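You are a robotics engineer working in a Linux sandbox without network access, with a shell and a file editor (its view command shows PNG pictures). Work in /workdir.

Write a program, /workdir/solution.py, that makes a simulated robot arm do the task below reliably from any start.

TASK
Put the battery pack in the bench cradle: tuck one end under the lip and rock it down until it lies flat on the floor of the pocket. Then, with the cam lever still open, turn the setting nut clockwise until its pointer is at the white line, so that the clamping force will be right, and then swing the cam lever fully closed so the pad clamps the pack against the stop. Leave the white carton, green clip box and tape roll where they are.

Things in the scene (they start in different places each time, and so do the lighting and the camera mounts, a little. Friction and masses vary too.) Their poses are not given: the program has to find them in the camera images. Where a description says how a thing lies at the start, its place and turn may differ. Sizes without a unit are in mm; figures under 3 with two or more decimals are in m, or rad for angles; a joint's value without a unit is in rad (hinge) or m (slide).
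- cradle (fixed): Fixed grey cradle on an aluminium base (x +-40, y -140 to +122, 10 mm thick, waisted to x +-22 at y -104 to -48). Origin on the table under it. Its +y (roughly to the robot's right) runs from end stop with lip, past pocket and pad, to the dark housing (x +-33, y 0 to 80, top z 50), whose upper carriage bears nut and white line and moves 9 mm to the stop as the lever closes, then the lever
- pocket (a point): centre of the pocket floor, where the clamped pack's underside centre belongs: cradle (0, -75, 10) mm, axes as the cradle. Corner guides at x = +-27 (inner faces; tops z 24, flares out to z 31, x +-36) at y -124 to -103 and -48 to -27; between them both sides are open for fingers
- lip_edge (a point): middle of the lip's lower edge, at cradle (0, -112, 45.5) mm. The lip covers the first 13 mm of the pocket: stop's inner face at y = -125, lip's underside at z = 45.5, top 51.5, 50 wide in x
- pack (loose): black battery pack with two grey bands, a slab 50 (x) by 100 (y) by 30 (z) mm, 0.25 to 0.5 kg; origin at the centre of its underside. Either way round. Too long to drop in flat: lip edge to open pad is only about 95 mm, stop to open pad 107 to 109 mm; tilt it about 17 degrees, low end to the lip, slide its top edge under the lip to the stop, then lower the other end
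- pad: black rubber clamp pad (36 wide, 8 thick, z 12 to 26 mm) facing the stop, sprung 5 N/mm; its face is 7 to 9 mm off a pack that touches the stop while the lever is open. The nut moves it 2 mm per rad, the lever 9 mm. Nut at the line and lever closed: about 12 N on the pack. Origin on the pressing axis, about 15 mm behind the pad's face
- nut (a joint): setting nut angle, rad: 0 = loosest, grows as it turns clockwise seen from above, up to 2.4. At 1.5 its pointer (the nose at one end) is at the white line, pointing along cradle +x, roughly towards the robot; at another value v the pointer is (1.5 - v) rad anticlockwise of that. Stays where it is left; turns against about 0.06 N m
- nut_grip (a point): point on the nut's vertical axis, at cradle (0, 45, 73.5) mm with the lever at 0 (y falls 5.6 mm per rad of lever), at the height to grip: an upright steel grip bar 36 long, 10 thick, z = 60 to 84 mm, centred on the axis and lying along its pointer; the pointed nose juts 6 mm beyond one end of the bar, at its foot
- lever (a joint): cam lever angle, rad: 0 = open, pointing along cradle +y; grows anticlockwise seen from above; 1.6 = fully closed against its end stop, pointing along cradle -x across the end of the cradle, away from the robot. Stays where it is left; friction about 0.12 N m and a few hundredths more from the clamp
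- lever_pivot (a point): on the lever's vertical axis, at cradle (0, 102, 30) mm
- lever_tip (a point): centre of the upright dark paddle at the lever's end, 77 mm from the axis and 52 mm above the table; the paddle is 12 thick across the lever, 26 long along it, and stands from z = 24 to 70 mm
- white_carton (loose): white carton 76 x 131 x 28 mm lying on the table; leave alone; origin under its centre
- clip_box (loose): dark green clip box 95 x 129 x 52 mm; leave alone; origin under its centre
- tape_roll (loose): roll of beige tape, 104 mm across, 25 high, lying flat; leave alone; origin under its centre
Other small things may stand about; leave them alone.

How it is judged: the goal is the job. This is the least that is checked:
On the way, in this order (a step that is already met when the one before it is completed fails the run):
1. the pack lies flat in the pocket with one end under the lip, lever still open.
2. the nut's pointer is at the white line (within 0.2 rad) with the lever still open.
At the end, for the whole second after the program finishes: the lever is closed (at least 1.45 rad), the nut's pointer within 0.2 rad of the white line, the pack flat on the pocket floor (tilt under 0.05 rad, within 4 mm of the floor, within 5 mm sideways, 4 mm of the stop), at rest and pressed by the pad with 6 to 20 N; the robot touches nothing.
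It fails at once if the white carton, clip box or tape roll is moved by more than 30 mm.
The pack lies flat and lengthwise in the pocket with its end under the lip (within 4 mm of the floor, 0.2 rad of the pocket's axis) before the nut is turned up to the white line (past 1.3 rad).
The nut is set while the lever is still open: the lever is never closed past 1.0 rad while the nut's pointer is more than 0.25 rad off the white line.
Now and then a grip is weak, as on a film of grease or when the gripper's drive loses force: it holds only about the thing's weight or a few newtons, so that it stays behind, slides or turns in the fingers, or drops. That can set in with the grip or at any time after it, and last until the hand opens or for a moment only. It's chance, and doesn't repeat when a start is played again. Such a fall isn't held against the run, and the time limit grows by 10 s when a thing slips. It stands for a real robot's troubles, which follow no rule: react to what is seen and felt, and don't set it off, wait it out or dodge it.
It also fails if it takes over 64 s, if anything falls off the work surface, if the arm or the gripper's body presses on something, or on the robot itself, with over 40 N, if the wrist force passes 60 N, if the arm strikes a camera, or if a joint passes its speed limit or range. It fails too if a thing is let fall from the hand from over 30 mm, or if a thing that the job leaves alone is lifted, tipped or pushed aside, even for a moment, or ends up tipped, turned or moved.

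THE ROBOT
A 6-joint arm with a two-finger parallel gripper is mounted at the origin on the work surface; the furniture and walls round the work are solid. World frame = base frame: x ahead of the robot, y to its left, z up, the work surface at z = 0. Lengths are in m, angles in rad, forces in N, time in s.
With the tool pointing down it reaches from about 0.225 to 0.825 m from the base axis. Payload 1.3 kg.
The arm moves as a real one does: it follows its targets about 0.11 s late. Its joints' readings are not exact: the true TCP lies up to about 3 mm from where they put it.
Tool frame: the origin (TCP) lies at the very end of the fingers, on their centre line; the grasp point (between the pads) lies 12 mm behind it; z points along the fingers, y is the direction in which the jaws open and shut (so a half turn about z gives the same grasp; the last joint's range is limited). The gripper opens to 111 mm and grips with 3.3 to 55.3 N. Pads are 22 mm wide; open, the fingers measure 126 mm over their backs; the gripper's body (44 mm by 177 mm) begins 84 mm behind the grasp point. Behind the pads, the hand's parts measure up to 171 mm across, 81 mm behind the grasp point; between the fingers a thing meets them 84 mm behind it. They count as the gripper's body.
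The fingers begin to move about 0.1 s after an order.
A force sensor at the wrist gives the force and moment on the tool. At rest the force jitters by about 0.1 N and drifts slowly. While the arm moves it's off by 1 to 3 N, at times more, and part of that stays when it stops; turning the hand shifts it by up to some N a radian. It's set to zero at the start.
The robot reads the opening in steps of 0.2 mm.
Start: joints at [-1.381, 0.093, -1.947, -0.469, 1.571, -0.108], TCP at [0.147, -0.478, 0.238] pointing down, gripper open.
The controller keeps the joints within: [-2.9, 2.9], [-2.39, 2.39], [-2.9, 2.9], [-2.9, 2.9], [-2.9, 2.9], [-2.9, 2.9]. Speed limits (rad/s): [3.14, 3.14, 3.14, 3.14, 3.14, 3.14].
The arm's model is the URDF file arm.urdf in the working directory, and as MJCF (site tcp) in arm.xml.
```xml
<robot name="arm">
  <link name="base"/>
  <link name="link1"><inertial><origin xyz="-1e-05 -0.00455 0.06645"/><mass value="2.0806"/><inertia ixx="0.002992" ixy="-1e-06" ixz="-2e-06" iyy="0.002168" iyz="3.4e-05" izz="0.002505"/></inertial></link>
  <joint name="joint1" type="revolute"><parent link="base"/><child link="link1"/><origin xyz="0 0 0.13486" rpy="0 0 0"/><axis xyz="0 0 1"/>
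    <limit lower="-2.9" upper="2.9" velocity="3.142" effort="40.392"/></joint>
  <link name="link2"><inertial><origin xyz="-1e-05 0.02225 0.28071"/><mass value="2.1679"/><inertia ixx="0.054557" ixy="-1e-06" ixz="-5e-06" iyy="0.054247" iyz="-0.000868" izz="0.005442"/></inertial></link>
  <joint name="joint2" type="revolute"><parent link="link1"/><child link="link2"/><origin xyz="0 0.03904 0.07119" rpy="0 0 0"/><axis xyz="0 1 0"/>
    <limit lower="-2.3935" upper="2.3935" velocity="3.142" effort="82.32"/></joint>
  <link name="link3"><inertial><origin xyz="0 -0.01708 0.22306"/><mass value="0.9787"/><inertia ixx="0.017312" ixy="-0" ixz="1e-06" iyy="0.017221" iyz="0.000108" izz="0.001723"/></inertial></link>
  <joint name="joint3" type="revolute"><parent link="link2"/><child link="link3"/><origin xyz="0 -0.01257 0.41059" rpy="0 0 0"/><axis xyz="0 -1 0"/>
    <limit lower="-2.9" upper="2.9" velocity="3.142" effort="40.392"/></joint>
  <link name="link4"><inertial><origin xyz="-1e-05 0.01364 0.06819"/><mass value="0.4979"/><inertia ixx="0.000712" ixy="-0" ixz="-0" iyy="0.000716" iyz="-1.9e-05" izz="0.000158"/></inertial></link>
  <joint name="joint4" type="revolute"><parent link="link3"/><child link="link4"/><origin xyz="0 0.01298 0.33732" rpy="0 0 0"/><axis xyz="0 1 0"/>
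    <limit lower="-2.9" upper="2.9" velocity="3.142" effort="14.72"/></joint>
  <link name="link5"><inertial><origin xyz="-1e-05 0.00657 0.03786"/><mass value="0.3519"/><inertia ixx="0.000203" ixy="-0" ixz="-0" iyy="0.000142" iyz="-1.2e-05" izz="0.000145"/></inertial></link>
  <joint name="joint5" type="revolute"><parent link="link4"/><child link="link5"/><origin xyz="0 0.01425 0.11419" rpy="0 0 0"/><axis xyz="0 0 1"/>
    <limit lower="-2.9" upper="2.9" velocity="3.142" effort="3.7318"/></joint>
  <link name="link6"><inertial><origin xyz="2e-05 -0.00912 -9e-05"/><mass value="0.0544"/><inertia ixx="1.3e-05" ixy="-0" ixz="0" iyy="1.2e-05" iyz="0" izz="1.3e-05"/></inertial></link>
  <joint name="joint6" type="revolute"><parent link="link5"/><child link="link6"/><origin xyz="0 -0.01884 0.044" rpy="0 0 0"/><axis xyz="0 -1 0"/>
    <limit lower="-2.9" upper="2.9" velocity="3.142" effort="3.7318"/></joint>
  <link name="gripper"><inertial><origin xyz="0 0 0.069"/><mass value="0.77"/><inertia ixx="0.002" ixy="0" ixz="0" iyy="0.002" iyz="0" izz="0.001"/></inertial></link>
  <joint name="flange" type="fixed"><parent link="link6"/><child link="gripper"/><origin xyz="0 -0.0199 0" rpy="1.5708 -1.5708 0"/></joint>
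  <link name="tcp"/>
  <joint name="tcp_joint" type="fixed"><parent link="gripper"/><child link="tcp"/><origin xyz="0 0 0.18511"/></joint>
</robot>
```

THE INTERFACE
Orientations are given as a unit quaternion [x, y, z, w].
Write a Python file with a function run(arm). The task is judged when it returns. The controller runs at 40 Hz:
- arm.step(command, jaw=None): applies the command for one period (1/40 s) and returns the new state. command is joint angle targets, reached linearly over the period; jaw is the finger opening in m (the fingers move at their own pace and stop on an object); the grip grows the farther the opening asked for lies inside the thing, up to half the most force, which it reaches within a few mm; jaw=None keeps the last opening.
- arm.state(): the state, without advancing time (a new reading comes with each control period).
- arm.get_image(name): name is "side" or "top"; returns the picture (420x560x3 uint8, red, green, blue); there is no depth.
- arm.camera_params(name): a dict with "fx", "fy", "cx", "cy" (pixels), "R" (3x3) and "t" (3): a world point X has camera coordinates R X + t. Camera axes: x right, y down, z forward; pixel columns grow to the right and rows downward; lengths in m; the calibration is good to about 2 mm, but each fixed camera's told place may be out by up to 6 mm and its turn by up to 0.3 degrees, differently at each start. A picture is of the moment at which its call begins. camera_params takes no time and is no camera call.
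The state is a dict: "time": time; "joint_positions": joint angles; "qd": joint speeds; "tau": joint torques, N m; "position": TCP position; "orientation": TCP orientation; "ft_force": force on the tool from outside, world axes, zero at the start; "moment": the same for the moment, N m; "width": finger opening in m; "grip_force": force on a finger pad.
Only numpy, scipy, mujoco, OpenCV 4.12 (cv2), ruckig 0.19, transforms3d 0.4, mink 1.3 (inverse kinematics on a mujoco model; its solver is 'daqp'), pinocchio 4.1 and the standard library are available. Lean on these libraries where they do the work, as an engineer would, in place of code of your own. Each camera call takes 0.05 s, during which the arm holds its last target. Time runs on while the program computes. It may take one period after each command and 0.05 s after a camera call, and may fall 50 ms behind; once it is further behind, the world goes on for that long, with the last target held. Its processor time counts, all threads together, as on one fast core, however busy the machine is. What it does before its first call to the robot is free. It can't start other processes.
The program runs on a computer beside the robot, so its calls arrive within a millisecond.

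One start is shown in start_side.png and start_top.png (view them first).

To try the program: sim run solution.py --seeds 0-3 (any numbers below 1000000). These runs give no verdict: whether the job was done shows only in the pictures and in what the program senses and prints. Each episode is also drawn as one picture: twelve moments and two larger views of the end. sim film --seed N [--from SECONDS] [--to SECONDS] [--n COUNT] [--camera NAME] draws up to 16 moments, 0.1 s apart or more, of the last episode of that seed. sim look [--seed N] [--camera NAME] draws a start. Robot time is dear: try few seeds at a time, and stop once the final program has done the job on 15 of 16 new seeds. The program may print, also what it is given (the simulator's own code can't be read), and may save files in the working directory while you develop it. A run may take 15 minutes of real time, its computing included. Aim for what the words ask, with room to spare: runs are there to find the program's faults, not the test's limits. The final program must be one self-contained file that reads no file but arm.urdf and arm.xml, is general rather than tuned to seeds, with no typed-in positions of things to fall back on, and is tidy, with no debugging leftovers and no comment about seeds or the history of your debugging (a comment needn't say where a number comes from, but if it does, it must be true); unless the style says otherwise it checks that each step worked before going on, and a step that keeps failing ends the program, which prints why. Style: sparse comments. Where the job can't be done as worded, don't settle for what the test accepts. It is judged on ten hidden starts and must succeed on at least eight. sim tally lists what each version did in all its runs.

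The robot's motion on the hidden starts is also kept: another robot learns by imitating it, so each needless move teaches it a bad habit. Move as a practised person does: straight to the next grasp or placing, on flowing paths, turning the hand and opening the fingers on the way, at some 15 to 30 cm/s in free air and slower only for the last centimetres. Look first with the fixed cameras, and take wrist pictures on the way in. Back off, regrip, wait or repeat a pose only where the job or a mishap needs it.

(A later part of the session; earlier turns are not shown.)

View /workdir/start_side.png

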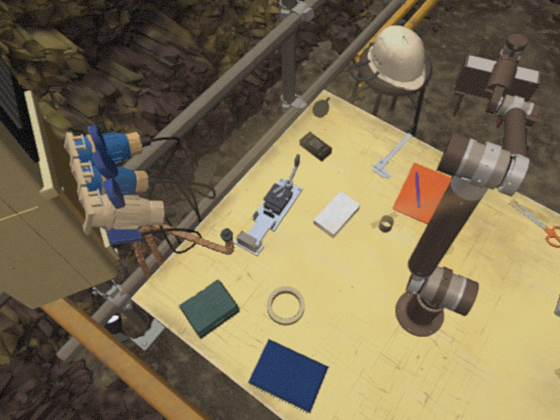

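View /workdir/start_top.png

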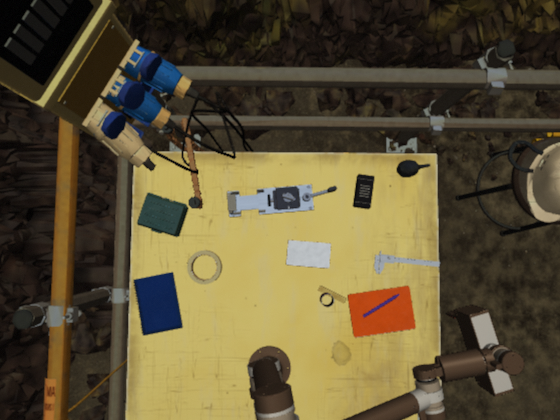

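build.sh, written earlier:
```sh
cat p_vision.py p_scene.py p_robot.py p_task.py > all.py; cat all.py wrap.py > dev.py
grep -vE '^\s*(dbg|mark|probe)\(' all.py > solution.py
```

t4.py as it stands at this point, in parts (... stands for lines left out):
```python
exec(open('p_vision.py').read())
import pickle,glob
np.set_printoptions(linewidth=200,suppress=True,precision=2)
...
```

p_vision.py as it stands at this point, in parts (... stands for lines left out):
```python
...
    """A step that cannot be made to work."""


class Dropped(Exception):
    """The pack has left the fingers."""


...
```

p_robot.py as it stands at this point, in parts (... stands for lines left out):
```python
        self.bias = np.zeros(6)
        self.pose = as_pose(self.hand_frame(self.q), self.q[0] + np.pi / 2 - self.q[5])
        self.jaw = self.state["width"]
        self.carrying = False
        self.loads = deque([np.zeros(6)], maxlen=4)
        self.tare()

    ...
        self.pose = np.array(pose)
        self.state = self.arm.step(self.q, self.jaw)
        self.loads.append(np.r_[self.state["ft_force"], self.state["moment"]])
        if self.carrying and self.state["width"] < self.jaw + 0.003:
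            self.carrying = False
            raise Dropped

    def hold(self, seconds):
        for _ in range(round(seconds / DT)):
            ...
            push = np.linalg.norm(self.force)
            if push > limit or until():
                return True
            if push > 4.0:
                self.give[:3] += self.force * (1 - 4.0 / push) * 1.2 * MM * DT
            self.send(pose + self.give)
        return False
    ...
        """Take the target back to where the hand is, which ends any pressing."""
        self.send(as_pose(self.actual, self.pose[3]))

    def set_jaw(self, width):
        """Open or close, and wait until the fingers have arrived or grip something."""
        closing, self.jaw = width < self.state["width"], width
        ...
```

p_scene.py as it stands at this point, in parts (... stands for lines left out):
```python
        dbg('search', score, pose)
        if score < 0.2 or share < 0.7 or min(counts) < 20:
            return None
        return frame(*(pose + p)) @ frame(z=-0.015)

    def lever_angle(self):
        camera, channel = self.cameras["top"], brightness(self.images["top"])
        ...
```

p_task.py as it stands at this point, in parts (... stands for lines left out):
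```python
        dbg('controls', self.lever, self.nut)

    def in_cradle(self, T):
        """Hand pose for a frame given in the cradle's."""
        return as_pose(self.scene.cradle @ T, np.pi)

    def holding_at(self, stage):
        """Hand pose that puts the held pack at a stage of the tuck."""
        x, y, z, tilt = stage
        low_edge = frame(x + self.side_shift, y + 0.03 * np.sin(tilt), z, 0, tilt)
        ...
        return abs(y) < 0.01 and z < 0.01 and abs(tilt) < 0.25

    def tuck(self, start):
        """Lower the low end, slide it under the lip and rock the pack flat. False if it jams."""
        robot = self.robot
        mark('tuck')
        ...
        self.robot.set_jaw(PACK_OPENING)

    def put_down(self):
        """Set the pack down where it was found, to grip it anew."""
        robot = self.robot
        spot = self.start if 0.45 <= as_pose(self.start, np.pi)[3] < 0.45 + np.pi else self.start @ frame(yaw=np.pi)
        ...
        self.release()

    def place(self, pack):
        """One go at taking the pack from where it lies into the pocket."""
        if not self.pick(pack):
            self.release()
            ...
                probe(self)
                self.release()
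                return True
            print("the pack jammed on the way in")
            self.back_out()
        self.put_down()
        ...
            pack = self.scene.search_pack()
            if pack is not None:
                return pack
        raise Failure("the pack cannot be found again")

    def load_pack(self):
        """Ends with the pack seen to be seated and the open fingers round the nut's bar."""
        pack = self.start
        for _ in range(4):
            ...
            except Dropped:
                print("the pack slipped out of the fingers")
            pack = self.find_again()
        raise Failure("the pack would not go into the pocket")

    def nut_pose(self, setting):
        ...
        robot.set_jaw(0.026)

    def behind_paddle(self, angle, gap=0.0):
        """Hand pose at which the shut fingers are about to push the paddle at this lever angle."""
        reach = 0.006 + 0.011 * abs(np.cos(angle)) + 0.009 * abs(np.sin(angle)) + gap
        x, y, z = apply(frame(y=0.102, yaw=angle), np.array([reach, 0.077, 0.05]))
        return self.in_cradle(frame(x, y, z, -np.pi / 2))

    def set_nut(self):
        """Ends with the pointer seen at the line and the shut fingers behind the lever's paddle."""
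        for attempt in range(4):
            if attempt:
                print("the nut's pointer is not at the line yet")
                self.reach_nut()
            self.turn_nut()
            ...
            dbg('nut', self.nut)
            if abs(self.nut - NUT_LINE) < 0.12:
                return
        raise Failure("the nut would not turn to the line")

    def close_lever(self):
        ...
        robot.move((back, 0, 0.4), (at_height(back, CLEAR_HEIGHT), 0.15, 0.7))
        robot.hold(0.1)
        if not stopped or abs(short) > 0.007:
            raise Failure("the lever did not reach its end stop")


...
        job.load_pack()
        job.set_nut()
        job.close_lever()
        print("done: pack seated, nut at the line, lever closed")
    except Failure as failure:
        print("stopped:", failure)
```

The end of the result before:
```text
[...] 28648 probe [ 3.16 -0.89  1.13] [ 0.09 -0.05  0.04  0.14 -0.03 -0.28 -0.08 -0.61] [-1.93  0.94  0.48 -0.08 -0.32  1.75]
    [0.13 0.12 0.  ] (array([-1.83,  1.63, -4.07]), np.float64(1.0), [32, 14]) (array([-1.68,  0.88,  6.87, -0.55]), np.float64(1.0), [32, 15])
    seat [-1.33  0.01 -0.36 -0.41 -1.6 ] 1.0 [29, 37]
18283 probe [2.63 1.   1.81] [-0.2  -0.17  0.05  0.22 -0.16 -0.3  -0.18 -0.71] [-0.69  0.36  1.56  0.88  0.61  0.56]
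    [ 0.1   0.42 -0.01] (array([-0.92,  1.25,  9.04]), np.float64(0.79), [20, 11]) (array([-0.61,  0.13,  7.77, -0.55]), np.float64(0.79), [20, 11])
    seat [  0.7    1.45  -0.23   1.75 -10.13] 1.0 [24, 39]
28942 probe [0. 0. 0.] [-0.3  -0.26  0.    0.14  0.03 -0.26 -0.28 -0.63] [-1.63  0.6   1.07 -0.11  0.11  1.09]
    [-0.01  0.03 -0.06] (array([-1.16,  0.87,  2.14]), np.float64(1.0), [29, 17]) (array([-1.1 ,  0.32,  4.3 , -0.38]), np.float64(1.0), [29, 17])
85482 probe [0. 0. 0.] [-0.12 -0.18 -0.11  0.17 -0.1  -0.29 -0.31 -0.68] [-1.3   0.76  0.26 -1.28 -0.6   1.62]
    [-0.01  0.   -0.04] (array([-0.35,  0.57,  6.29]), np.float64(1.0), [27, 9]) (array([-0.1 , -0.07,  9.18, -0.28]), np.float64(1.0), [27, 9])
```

```bash
cd /workdir; python -c "
import pickle,glob,numpy as np
np.set_printoptions(linewidth=200,suppress=True,precision=1)
for f in sorted(glob.glob('cap/*.pkl')): print((pickle.load(open(f,'rb'))['state']['joint_positions']-[-1.381, 0.093, -1.947, -0.469, 1.571, -0.108])*1e3)
"; python show.py 77757 5 17
```

View /workdir/z.png

```text
[-0.1 -0.2 -0.6  9.6  0.2  0.4]
[-0.1 -0.2 -0.6  9.6  0.2  0.4]
[-0.1 -0.2 -0.6  9.6  0.2  0.4]
[-0.1 -0.2 -0.6  9.6  0.2  0.4]
[-0.1 -0.2 -0.6  9.6  0.2  0.4]
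[-0.1 -0.2 -0.6  9.6  0.2  0.4]
[-0.1 -0.2 -0.6  9.6  0.1  0.4]
[-0.1 -0.2 -0.6  9.6  0.2  0.4]
[-0.1 -0.2 -0.7  9.6  0.2  0.4]
[-0.1 -0.2 -0.6  9.6  0.1  0.4]
[-0.1 -0.2 -0.6  9.6  0.2  0.4]
[-0.1 -0.2 -0.7  9.6  0.2  0.4]
[-0.1 -0.2 -0.6  9.6  0.2  0.4]
[-0.1 -0.2 -0.6  9.6  0.2  0.4]
[-0.1 -0.2 -0.7  9.6  0.2  0.4]
[-0.1 -0.2 -0.6  9.6  0.2  0.4]
```

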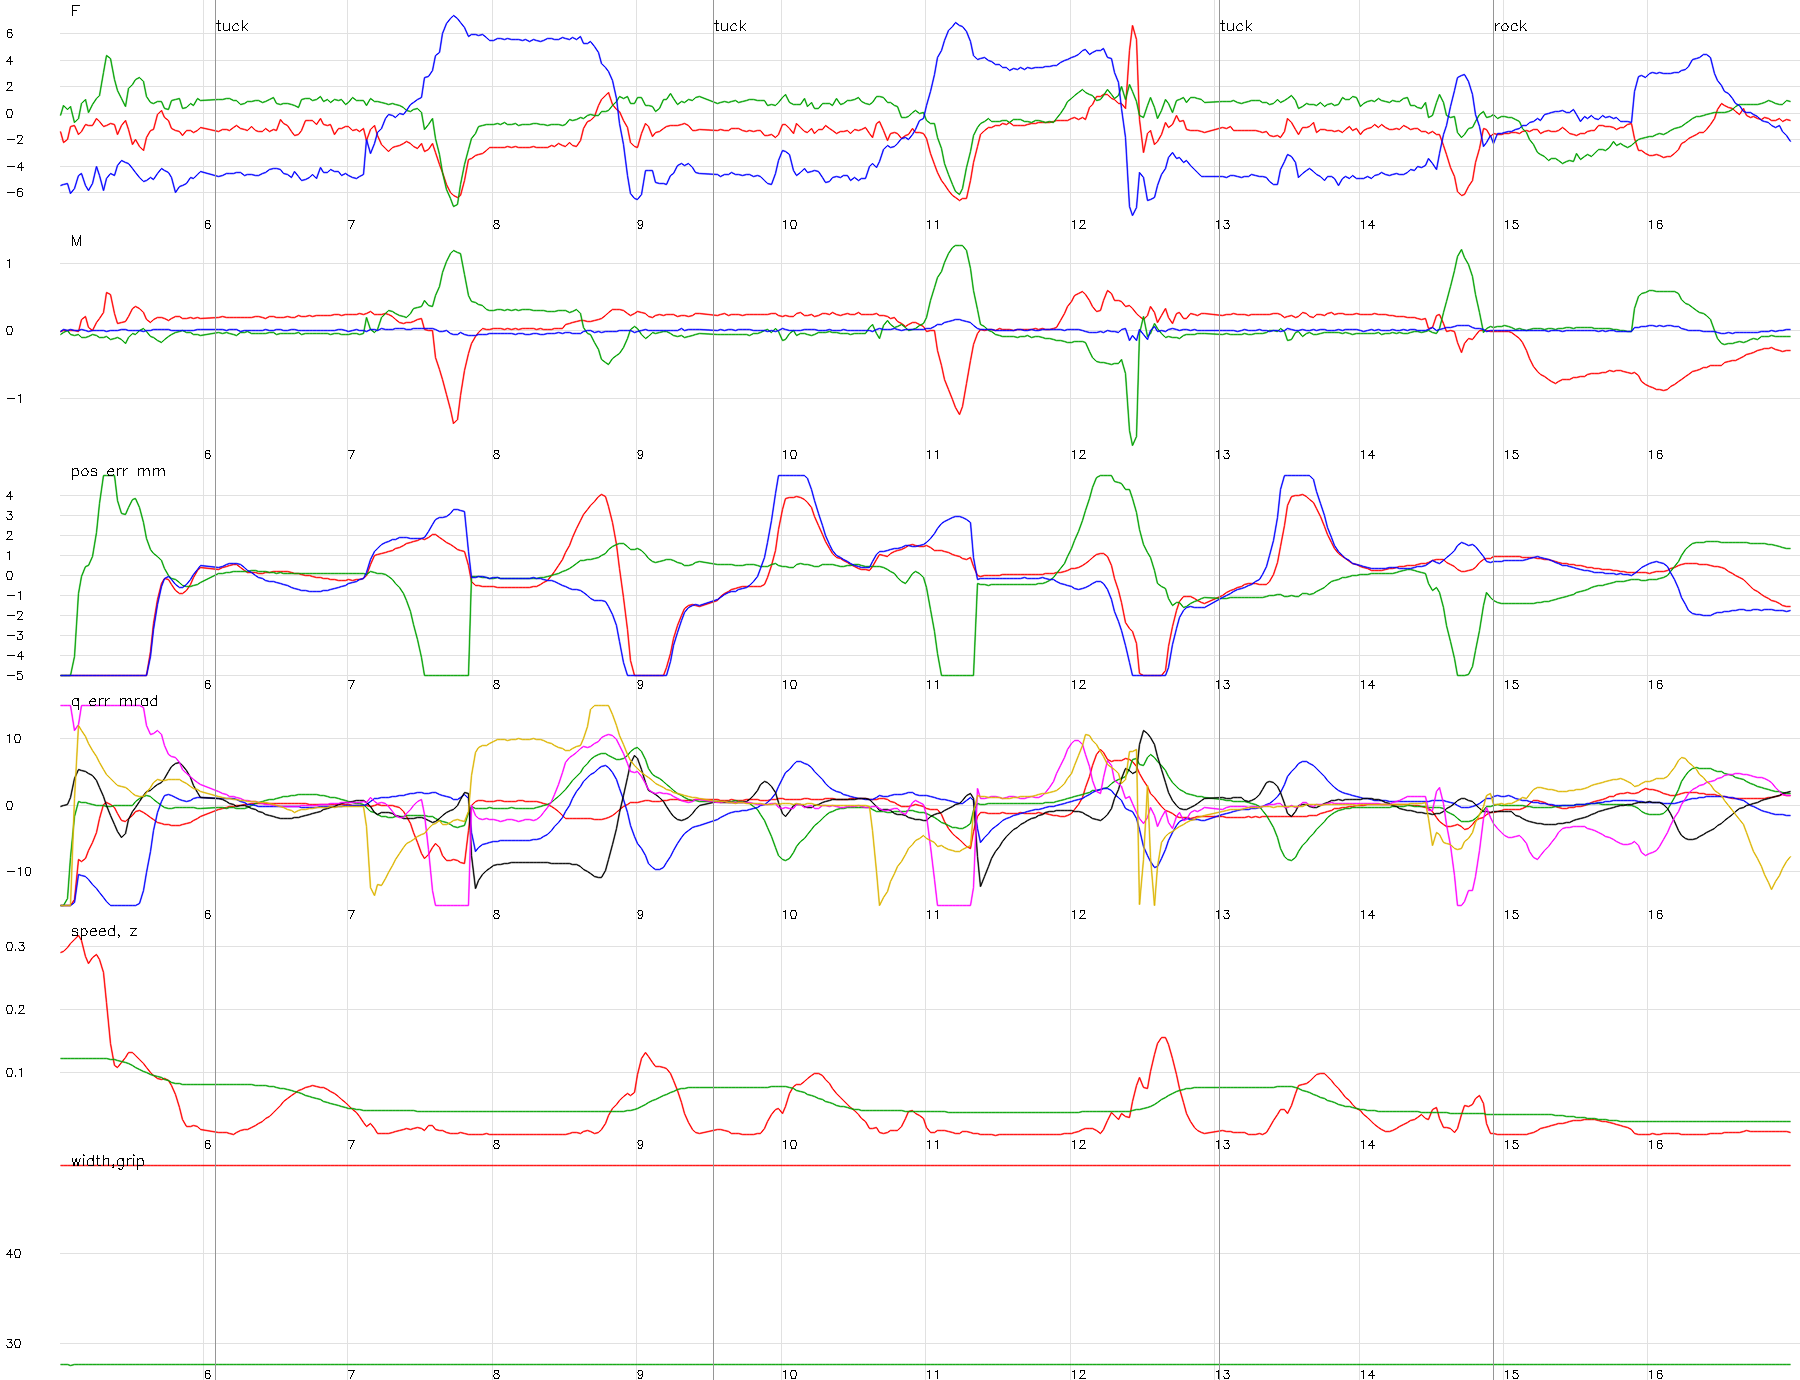

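```bash
cd /workdir; python - <<'E'
s=open('p_vision.py').read()
s=s.replace('''class Dropped(Exception):
    """The pack has left the fingers."""''','''class Mishap(Exception):
    """Something unforeseen has stopped a move; the step can be tried again."""''')
open('p_vision.py','w').write(s)
s=open('p_robot.py').read()
s=s.replace("        self.carrying = False\n        self.loads","        self.held_width = None\n        self.loads")
s=s.replace('''        if self.carrying and self.state["width"] < self.jaw + 0.003:
            self.carrying = False
            raise Dropped
''','''        if self.held_width and self.state["width"] < self.held_width - 0.006:
            self.held_width = None
            raise Mishap("the pack slipped out of the fingers")
''')
s=s.replace('''            if push > 4.0:
                self.give[:3] += self.force * (1 - 4.0 / push) * 1.2 * MM * DT''','''            if push > 3.2:
                self.give[:3] += self.force * (1 - 3.2 / push) * 1.6 * MM * DT''')
a=s.index('    def set_jaw')
s=s[:a]+'''    def open(self, width):
        self.held_width, self.jaw = None, width
        for _ in range(round(0.8 / DT)):
            self.send(self.pose)
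            if self.state["width"] > width - 0.008:
                return

    def grip(self, width):
        """Close on something. True if the grip is firm."""
        self.jaw = width
        for _ in range(round(0.6 / DT)):
            self.send(self.pose)
            if self.state["grip_force"] > 15:
                return True
        return False

    def reach(self, goal, clear_height, jaw, drop_time):
        """Rise if need be, cross at clear_height and come down on the goal, in one flowing move."""
        over = at_height(goal, clear_height)
        rise = max(0.0, clear_height - self.pose[2])
        up = at_height(self.pose, self.pose[2] + rise)
        rise_time = 0.45 + rise / 0.25
        begin, span = (0.45 * rise_time if rise > 0.005 else 0.0), travel_time(up, over)
        self.tare()
        for pose in blend(self.pose, (up, 0, rise_time), (over, begin, span), (goal, begin + span - 0.4, drop_time)):
            if self.state["position"][2] > clear_height - 0.018:
                self.jaw = jaw
            self.send(pose)
            if np.linalg.norm(np.mean(self.loads, axis=0)[:3] - self.rest[:3]) > 22:
                self.relax()
                raise Mishap("the hand ran into something")
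        self.jaw = jaw
'''
open('p_robot.py','w').write(s)
s=open('p_scene.py').read()
s=s.replace('''        return frame(*(pose + p)) @ frame(z=-0.015)
''','''        centre = frame(*(pose + p))
        return centre @ frame(roll=np.pi * (centre[2, 2] < 0)) @ frame(z=-0.015)
''')
open('p_scene.py','w').write(s)
E
cat > p_task.py <<'E'


# -------------------------------------------------------------------- task

STOP_Y, FLOOR_Z = -0.125, 0.010
NUT_LINE, LEVER_CLOSED = 1.5, 1.6
CLEAR_HEIGHT = 0.105
PACK_OPENING, PACK_SQUEEZE = 0.067, 0.038
# Touching the guides showed the fingertips to be 1 mm farther out than the cameras put them.
TRIM = frame(x=0.001)
# The hand leans back on the pack, so that it stands nearly upright while the pack is tilted.
GRASP = frame(z=0.011, tilt=np.radians(-12))
SEAT = frame(0, STOP_Y + 0.05, FLOOR_Z)

# Stages of the tuck, for the pack's low end: x, y of its top edge, z of its bottom edge, tilt.
ABOVE = np.array([0, -0.1075, 0.100, np.radians(20)])
LINED_UP = np.array([0, -0.1075, 0.052, np.radians(20)])
LOWERED = np.array([0, -0.1075, FLOOR_Z + 0.0035, np.radians(20)])
TUCKED = np.array([0, STOP_Y - 0.002, FLOOR_Z + 0.0018, np.radians(14)])
FLAT = np.array([0, STOP_Y - 0.001, FLOOR_Z + 0.001, 0])
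PRESSED = np.array([0, STOP_Y, FLOOR_Z - 0.005, 0])


def facing(pack):
    """Of the pack's two ways round, the one that lies between the start's yaw and the cradle's."""
    return pack if 0.45 <= as_pose(pack, np.pi)[3] < 0.45 + np.pi else pack @ frame(yaw=np.pi)


class Job:
    def __init__(self, arm):
        self.robot = Robot(arm)
        self.scene = Scene(arm, self.robot)
        self.home = self.robot.pose.copy()
        self.scene.look()
        self.scene.find_cradle()
        self.start = facing(self.scene.find_pack())
        self.read_controls()
        self.grasp = GRASP
        self.side_shift = 0.0

    def read_controls(self):
        self.lever = self.scene.lever_angle()
        self.nut = self.scene.nut_setting(self.lever)
        dbg('controls', self.lever, self.nut)

    def in_cradle(self, T):
        """Hand pose for a frame given in the cradle's."""
        return as_pose(self.scene.cradle @ TRIM @ T, np.pi)

    def holding_at(self, stage):
        """Hand pose that puts the held pack at a stage of the tuck."""
        x, y, z, tilt = stage
        low_edge = frame(x + self.side_shift, y + 0.03 * np.sin(tilt), z, 0, tilt)
        return self.in_cradle(low_edge @ frame(y=0.05) @ self.grasp)

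    def stage_of(self, pack):
        T = np.linalg.inv(self.scene.cradle @ TRIM) @ pack
        bottom, top = apply(T, np.array([[0, -0.05, 0], [0, -0.05, 0.03]]))
        return np.array([bottom[0] - self.side_shift, top[1], bottom[2], np.arcsin(T[2, 1])])

    def stage(self):
        return self.stage_of(self.robot.actual @ np.linalg.inv(self.grasp))

    def tuck_path(self, *legs):
        start = self.stage_of(frame(*self.robot.pose) @ np.linalg.inv(self.grasp))
        stages = blend(start, *legs)
        # What the stages leave out of the present pose (yaw, roll) is faded away.
        rest = blend(self.robot.pose - self.holding_at(start), (np.zeros(6), 0, 0.4))
        for k, stage in enumerate(stages):
            yield self.holding_at(stage) + rest[min(k, len(rest) - 1)]

    def pick(self, pack, in_pocket, drop_time):
        robot, scene = self.robot, self.scene
        # In the pocket the fingers have to come down between the corner guides.
        along = np.clip(STOP_Y + 0.005 - self.stage_of(pack)[1], -0.01, 0) if in_pocket else 0.0
        goal = as_pose(pack @ frame(y=along) @ GRASP, 2.0)
        opening = PACK_OPENING + 0.05 * abs(goal[5])
        robot.reach(goal, max(0.085, goal[2] + 0.06, CLEAR_HEIGHT * (drop_time > 1)), opening, drop_time)
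        robot.hold(0.1)
        mark('close')
        if not robot.grip(PACK_SQUEEZE):
            print("the grip on the pack is weak")
            robot.open(opening)
            robot.grip(PACK_SQUEEZE)
        if abs(robot.state["width"] - 0.05) > 0.003:
            raise Mishap("the fingers did not close on the pack")
        scene.look()
        before = scene.placed(Scene.PACK)
        scene.sight_hand()
        pack = scene.placed(Scene.PACK) @ np.linalg.inv(before) @ pack
        _, y, z, _, tilt, _ = as_pose(np.linalg.inv(pack) @ robot.actual, 0)
        self.grasp = frame(0, y, z, 0, tilt)
        dbg('grasp', y, z, tilt, robot.state['grip_force'])
        robot.held_width = robot.state["width"]

    def check_grip(self):
        """Look at the held pack and allow for any slip. False if it has to be gripped anew."""
        scene = self.scene
        self.robot.hold(0.1)
        scene.look()
        scene.sight_hand()
        hand, held = scene.hand("side"), np.linalg.inv(self.grasp)
        p, share, counts = scene.fit_pack(lambda p: hand @ frame(*p[:3], 0, p[3]) @ held, [0.001, 0.006, 0.006, 0.1])
        if share < 0.6 or sum(counts) < 15:
            return False
        if abs(p[1]) > 0.0035 or p[2] < -0.002 or p[2] > 0.0035 or abs(p[3]) > 0.06:
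            print("the pack has shifted in the fingers")
            self.grasp = np.linalg.inv(frame(0, p[1], p[2], 0, p[3]) @ held)
        _, y, z, _, tilt, _ = as_pose(self.grasp, 0) - as_pose(GRASP, 0)
        return -0.013 < y < 0.008 and z < 0.011 and abs(tilt) < 0.25

    def tuck(self):
        """Lower the low end, slide it under the lip and rock the pack flat. False if it jams."""
        robot = self.robot
        mark('tuck')
        robot.tare()
        if self.stage()[2] > LOWERED[2] + 0.01:
            path = list(self.tuck_path((LOWERED, 0, 1.1), (TUCKED, 0.85, 0.95)))
        else:
            path = list(self.tuck_path((TUCKED, 0, 0.9)))
        jammed = robot.feel(path)
        robot.feel([path[-1]] * 16, until=lambda: self.stage()[1] < STOP_Y + 0.003)
        dbg('tucked', self.stage(), robot.force, robot.give[:3])
        if jammed or self.stage()[1] > STOP_Y + 0.0045:
            return False
        mark('rock')
        robot.feel(map(self.holding_at, blend(TUCKED, (FLAT, 0, 1.0), (PRESSED, 0.8, 0.9))),
                   until=lambda: self.stage()[3] < 0.015 and robot.force[2] > 2.5)
        dbg('flat', self.stage(), robot.force, robot.give[:3])
        return self.stage()[3] < 0.04 and self.stage()[2] < FLOOR_Z + 0.006

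    def back_out(self):
        robot = self.robot
        # A corner caught on a guide twists the hand, which tells on which side it is.
        twist = robot.moment @ robot.actual[:3, 2]
        dbg('twist', twist)
        if self.stage()[1] > STOP_Y + 0.0045 and abs(twist) > 0.08:
            self.side_shift -= 0.0015 * np.sign(twist)
        robot.relax()
        now = self.stage()
        raised = np.r_[now[:2], now[2] + 0.001, max(now[3], TUCKED[3])]
        clear = np.r_[LOWERED[:2], max(now[2] + 0.002, LOWERED[2]), LOWERED[3]]
        for pose in self.tuck_path((raised, 0, 0.6), (clear, 0.35, 0.7), (LINED_UP, 0.9, 0.7)):
            robot.send(pose)

    def put_down(self):
        """Set the pack down where it was found, to grip it anew."""
        robot, goal = self.robot, as_pose(self.start @ self.grasp, 2.0)
        robot.reach(at_height(goal, 0.06), 0.15, PACK_SQUEEZE, 0.9)
        robot.hold(0.2)
        robot.tare()
        robot.feel(blend(robot.pose, (at_height(goal, 0.006), 0, 1.8)), until=lambda: robot.force[2] > 4)
        robot.relax()
        robot.open(PACK_OPENING)

    def place(self, pack, drop_time):
        """One go at taking the pack from where it lies into the pocket."""
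        x, y, z, tilt = self.stage_of(pack)
        in_pocket = abs(x) < 0.006 and STOP_Y - 0.005 < y < -0.1 and z < FLOOR_Z + 0.006
        if in_pocket and abs(tilt) < 0.06:
            return
        self.pick(pack, in_pocket, drop_time)
        if not in_pocket:
            self.robot.reach(self.holding_at(LINED_UP), self.holding_at(ABOVE)[2], PACK_SQUEEZE, 0.7)
        for attempt in range(3):
            if (attempt or not in_pocket) and not self.check_grip():
                break
            if self.tuck():
                probe(self)
                self.robot.open(PACK_OPENING)
                return
            print("the pack jammed on the way in")
            self.back_out()
        raise Mishap("the pack does not go in with this grip")

    def pack_is_seated(self):
        seat = self.scene.cradle @ SEAT
        p, share, counts = self.scene.fit_pack(lambda p: seat @ frame(*p), [0.002, 0.004, 0.004, 0.03, 0.08])
        return share > 0.7 and sum(counts) >= 15 and p[2] < 0.004 and abs(p[4]) < 0.06

    def find_again(self):
        """Let go, and look for the pack: from just above, or else with the arm out of the way."""
        robot = self.robot
        if robot.held_width:
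            self.put_down()
        elif robot.state["grip_force"] > 1:
            robot.open(robot.state["width"] + 0.017)
        for pose in (at_height(robot.pose, max(robot.pose[2], 0.14)), self.home):
            robot.move((pose, 0, travel_time(robot.pose, pose)))
            robot.hold(0.2)
            self.scene.look()
            pack = self.scene.search_pack()
            if pack is not None:
                dbg('found', as_pose(np.linalg.inv(self.scene.cradle) @ facing(pack), 0))
                return facing(pack)
        raise Failure("the pack cannot be found again")

    def load_pack(self):
        """Ends with the pack seen to be seated and the open fingers round the nut's bar."""
        for attempt in range(4):
            try:
                if attempt:
                    self.place(self.find_again(), 1.8)
                else:
                    self.place(self.start, 0.95)
                self.reach_nut()
                self.scene.look()
                if self.pack_is_seated():
                    return
                print("the pack is not lying flat in the pocket")
            except Mishap as mishap:
                print(mishap)
        raise Failure("the pack would not go into the pocket")

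    def nut_pose(self, setting):
        return self.in_cradle(frame(0, 0.045 - 0.0056 * self.lever, 0.065, NUT_LINE - setting - np.pi / 2))

    def reach_nut(self):
        mark('to nut')
        self.robot.reach(self.nut_pose(self.nut), CLEAR_HEIGHT, 0.032, 0.7)

    def turn_nut(self):
        robot, goal = self.robot, self.nut_pose(NUT_LINE)
        robot.tare()
        if not robot.grip(0.0):
            print("the grip on the nut is weak")
            robot.open(0.028)
            robot.grip(0.0)
        mark('turn')
        robot.feel(blend(robot.pose, (goal, 0, 0.5 + 0.6 * abs(goal[3] - robot.pose[3]))), limit=25)
        robot.feel([goal] * 20, until=lambda: abs(as_pose(robot.actual, goal[3])[3] - goal[3]) < 0.03, limit=25)
        dbg('turned', as_pose(robot.actual, goal[3]) - goal, robot.state['width'], robot.force, robot.give[:3])
        robot.open(0.028)

    def behind_paddle(self, angle, gap=0.0):
        """Hand pose at which the shut fingers are about to push the paddle at this lever angle."""
        offset = 0.006 + 0.011 * abs(np.cos(angle)) + 0.0075 * abs(np.sin(angle)) + gap
        x, y, z = apply(frame(y=0.102, yaw=angle), np.array([offset, 0.077, 0.05]))
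        return self.in_cradle(frame(x, y, z, -np.pi / 2))

    def set_nut(self):
        """Ends with the pointer seen at the line and the shut fingers behind the lever's paddle."""
        for attempt in range(4):
            if attempt:
                print("the nut's pointer is not at the line yet")
                self.reach_nut()
                self.robot.hold(0.1)
            self.turn_nut()
            mark('to lever')
            self.robot.reach(self.behind_paddle(self.lever, 0.009), CLEAR_HEIGHT, 0.0, 0.7)
            self.scene.look()
            self.nut = self.scene.nut_setting(self.lever)
            dbg('nut', self.nut)
            if abs(self.nut - NUT_LINE) < 0.12:
                return
        raise Failure("the nut would not turn to the line")

    def close_lever(self):
        """Push the paddle round until the end stop is felt where it belongs."""
        robot, along = self.robot, self.scene.cradle[:3, 1]
        closed = self.behind_paddle(LEVER_CLOSED)[:3]
        robot.tare()
        mark('lever')

        def way_to_go():
            return along @ (robot.actual[:3, 3] - closed)

        sweep = blend([self.lever, 0.009], ([self.lever, 0], 0, 0.4), ([LEVER_CLOSED, 0], 0.1, 1.6),
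                      ([LEVER_CLOSED, -0.008], 1.2, 0.9))
        path = [self.behind_paddle(*p) for p in sweep]
        stopped = robot.feel(path + [path[-1]] * 20, limit=18,
                             until=lambda: way_to_go() < 0.004 and robot.force @ along > 5.5)
        short = way_to_go()
        dbg('lever', stopped, short, robot.force)
        back = self.behind_paddle(LEVER_CLOSED - max(short, 0) / 0.077, 0.008)
        robot.move((back, 0, 0.4), (at_height(back, CLEAR_HEIGHT), 0.2, 0.7))
        robot.hold(0.15)
        if not stopped or abs(short) > 0.006:
            raise Failure("the lever did not reach its end stop")


def run(arm):
    try:
        job = Job(arm)
        job.load_pack()
        job.set_nut()
        job.close_lever()
        print("done: pack seated, nut at the line, lever closed")
    except (Failure, Mishap) as reason:
        print("stopped:", reason)
E
sed -i 's/^PROBE=True/PROBE=False/' wrap.py; sh build.sh; sim run dev.py --seeds 6-11
```

```text
seed 6: ran (18.28 s, 0.08 s of it while the program computed)
  peaks (forces smoothed over 0.04 s; joint_speed as a share of its limit): {'wrist_N': 6.74, 'joint_speed': 0.53}
  printed:
    0.18 controls 0.0253 0.6
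    3.11 grasp -0.0018 0.0118 -0.2107 27.6433
    5.76 fit_pack [-0.0003 -0.0007  0.0012  0.0061] 1.0 [28, 14]
    7.56 tucked [-0.0002 -0.1254  0.0117  0.2466] [-0.3043 -0.4338 -0.49  ] [0. 0. 0.]
    8.81 flat [-0.001  -0.1253  0.0101  0.0001] [-1.1398  0.0991  2.9101] [0. 0. 0.]
    10.76 fit_pack [-0.0011  0.0005 -0.0011 -0.     -0.0015] 1.0 [26, 34]
    12.11 turned [ 0.0001  0.0004  0.0002  0.0189 -0.0004 -0.0004] 0.0099 [-0.1783  1.8357  0.9638] [0. 0. 0.]
    14.03 nut 1.5
    15.93 lever True 0.0002 [-3.1318 -5.5946  0.1742]
    done: pack seated, nut at the line, lever closed
    log/63380.pkl
seed 7: ran (18.3 s, 0.07 s of it while the program computed)
  peaks (forces smoothed over 0.04 s; joint_speed as a share of its limit): {'wrist_N': 6.63, 'joint_speed': 0.56}
  printed:
    0.17 controls 0.0296 0.35
    3.25 grasp -0.0008 0.0115 -0.2107 27.6364
    5.72 fit_pack [-0.0003 -0.0004  0.0012  0.0036] 1.0 [30, 15]
    7.53 tucked [-0.0002 -0.1252  0.0117  0.2465] [-0.1601 -0.4227  0.0219] [0. 0. 0.]
    8.75 flat [-0.0012 -0.125   0.0101  0.0027] [-0.4097 -0.7793  2.7122] [0. 0. 0.]
    10.68 fit_pack [-0.0009  0.0004 -0.0012 -0.0072 -0.0144] 1.0 [27, 39]
    12.18 turned [ 0.0002 -0.0001  0.0003  0.0176 -0.0007  0.0005] 0.0099 [ 1.6882  0.8589 -0.2608] [0. 0. 0.]
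    14.10 nut 1.55
    15.95 lever True 0.0008 [-3.381  -5.316   0.8181]
    done: pack seated, nut at the line, lever closed
    log/31498.pkl
seed 8: ran (17.76 s, 0.08 s of it while the program computed)
  peaks (forces smoothed over 0.04 s; joint_speed as a share of its limit): {'wrist_N': 9.66, 'joint_speed': 0.47}
  printed:
    0.18 controls 0.0247 0.8
    3.13 grasp -0.0004 0.0114 -0.2078 27.6492
    5.58 fit_pack [-0.0001 -0.0011  0.0003 -0.0103] 1.0 [28, 9]
    7.38 tucked [ 0.0007 -0.1241  0.0114  0.2447] [-0.0851 -0.1929 -0.4033] [0. 0. 0.]
    8.56 flat [ 0.0011 -0.1248  0.0095  0.0029] [-0.8926 -1.7844  3.0672] [0. 0. 0.]
    10.56 fit_pack [ 0.0008 -0.0001 -0.0005  0.     -0.0016] 1.0 [22, 29]
    11.78 turned [-0.0003  0.0003  0.0002  0.0211 -0.0005 -0.0006] 0.0099 [-2.887  -1.2953  4.8776] [-0.0012 -0.0002  0.0017]
    13.71 nut 1.5
    15.41 lever True 0.0003 [ 3.7773 -5.1082  0.3271]
    done: pack seated, nut at the line, lever closed
    log/56445.pkl
seed 9: ran (18.18 s, 0.08 s of it while the program computed)
  peaks (forces smoothed over 0.04 s; joint_speed as a share of its limit): {'wrist_N': 8.8, 'joint_speed': 0.56}
  printed:
    0.18 controls 0.1536 0.35
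    3.31 grasp -0.0004 0.0112 -0.2083 27.6465
    5.76 fit_pack [-0.0002 -0.0015  0.0003  0.0008] 1.0 [29, 10]
    7.56 tucked [-0.0005 -0.1236  0.012   0.2468] [-0.2703 -0.2838  0.0307] [0. 0. 0.]
    8.66 flat [ 0.0016 -0.1249  0.0095  0.0041] [-1.1255 -1.3007  4.6316] [ 0.0001 -0.      0.    ]
    10.58 fit_pack [ 0.0013  0.0001 -0.0017 -0.0002  0.0002] 1.0 [24, 40]
    12.08 turned [-0.0008  0.0005  0.0003  0.0225  0.0006  0.0008] 0.0099 [0.9752 0.022  3.4404] [-0.0021  0.0003  0.0041]
    14.01 nut 1.55
    15.83 lever True -0.0001 [ 0.8261 -5.6003  3.7326]
    done: pack seated, nut at the line, lever closed
    log/25299.pkl
seed 10: ran (18.47 s, 0.05 s of it while the program computed)
  peaks (forces smoothed over 0.04 s; joint_speed as a share of its limit): {'wrist_N': 6.42, 'joint_speed': 0.57}
  printed:
    0.15 controls 0.1685 0.3
    3.02 grasp 0.0001 0.0111 -0.2096 27.6467
    5.88 fit_pack [-0.0001 -0.0013  0.0001  0.0077] 1.0 [29, 10]
    7.67 tucked [-0.0004 -0.1247  0.0118  0.2441] [0.2273 0.1545 0.1032] [0. 0. 0.]
    8.90 flat [-0.0004 -0.1248  0.0098  0.0029] [-1.7563 -1.2187  2.8384] [0. 0. 0.]
    10.82 fit_pack [-0.0003 -0.     -0.0014 -0.0021 -0.0125] 1.0 [26, 39]
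    12.35 turned [-0.0002  0.      0.0002  0.0168 -0.0003  0.0008] 0.0099 [-2.3354  0.502   4.5989] [-0.0008  0.0001  0.0013]
    14.30 nut 1.5
    16.12 lever True 0.0004 [-3.6834 -5.0594  0.5313]
    done: pack seated, nut at the line, lever closed
    log/34140.pkl
seed 11: ran (18.05 s, 0.07 s of it while the program computed)
  peaks (forces smoothed over 0.04 s; joint_speed as a share of its limit): {'wrist_N': 6.47, 'joint_speed': 0.47}
  printed:
    0.17 controls 0.042 0.85
    3.30 grasp -0.0005 0.0112 -0.2082 27.649
    5.72 fit_pack [-0.     -0.0011  0.0002 -0.0041] 1.0 [29, 7]
    7.53 tucked [-0.0002 -0.1249  0.0118  0.2458] [-0.2062 -0.4458 -0.1437] [0. 0. 0.]
    8.75 flat [-0.0004 -0.125   0.0097  0.0026] [-2.0904 -1.3513  4.1884] [0. 0. 0.]
    10.78 fit_pack [-0.0004 -0.     -0.0012 -0.0012 -0.0071] 1.0 [26, 38]
    11.97 turned [ 0.0002  0.0001  0.0003  0.0198 -0.0005  0.0004] 0.0099 [-1.7245  0.2934  2.1915] [0. 0. 0.]
    13.90 nut 1.55
    15.70 lever True 0.0003 [-3.4132 -5.1213  0.0368]
    done: pack seated, nut at the line, lever closed
    log/28527.pkl
seed 6 drawn, picture: /workdir/pics/film_28_6.png
seed 7 drawn, picture: /workdir/pics/film_28_7.png
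seed 8 drawn, picture: /workdir/pics/film_28_8.png
seed 9 drawn, picture: /workdir/pics/film_28_9.png
seed 10 drawn, picture: /workdir/pics/film_28_10.png
seed 11 drawn, picture: /workdir/pics/film_28_11.png
6 run
```

View /workdir/pics/film_28_9.png

```bash
cd /workdir; python show.py 25299
```

View /workdir/z.png

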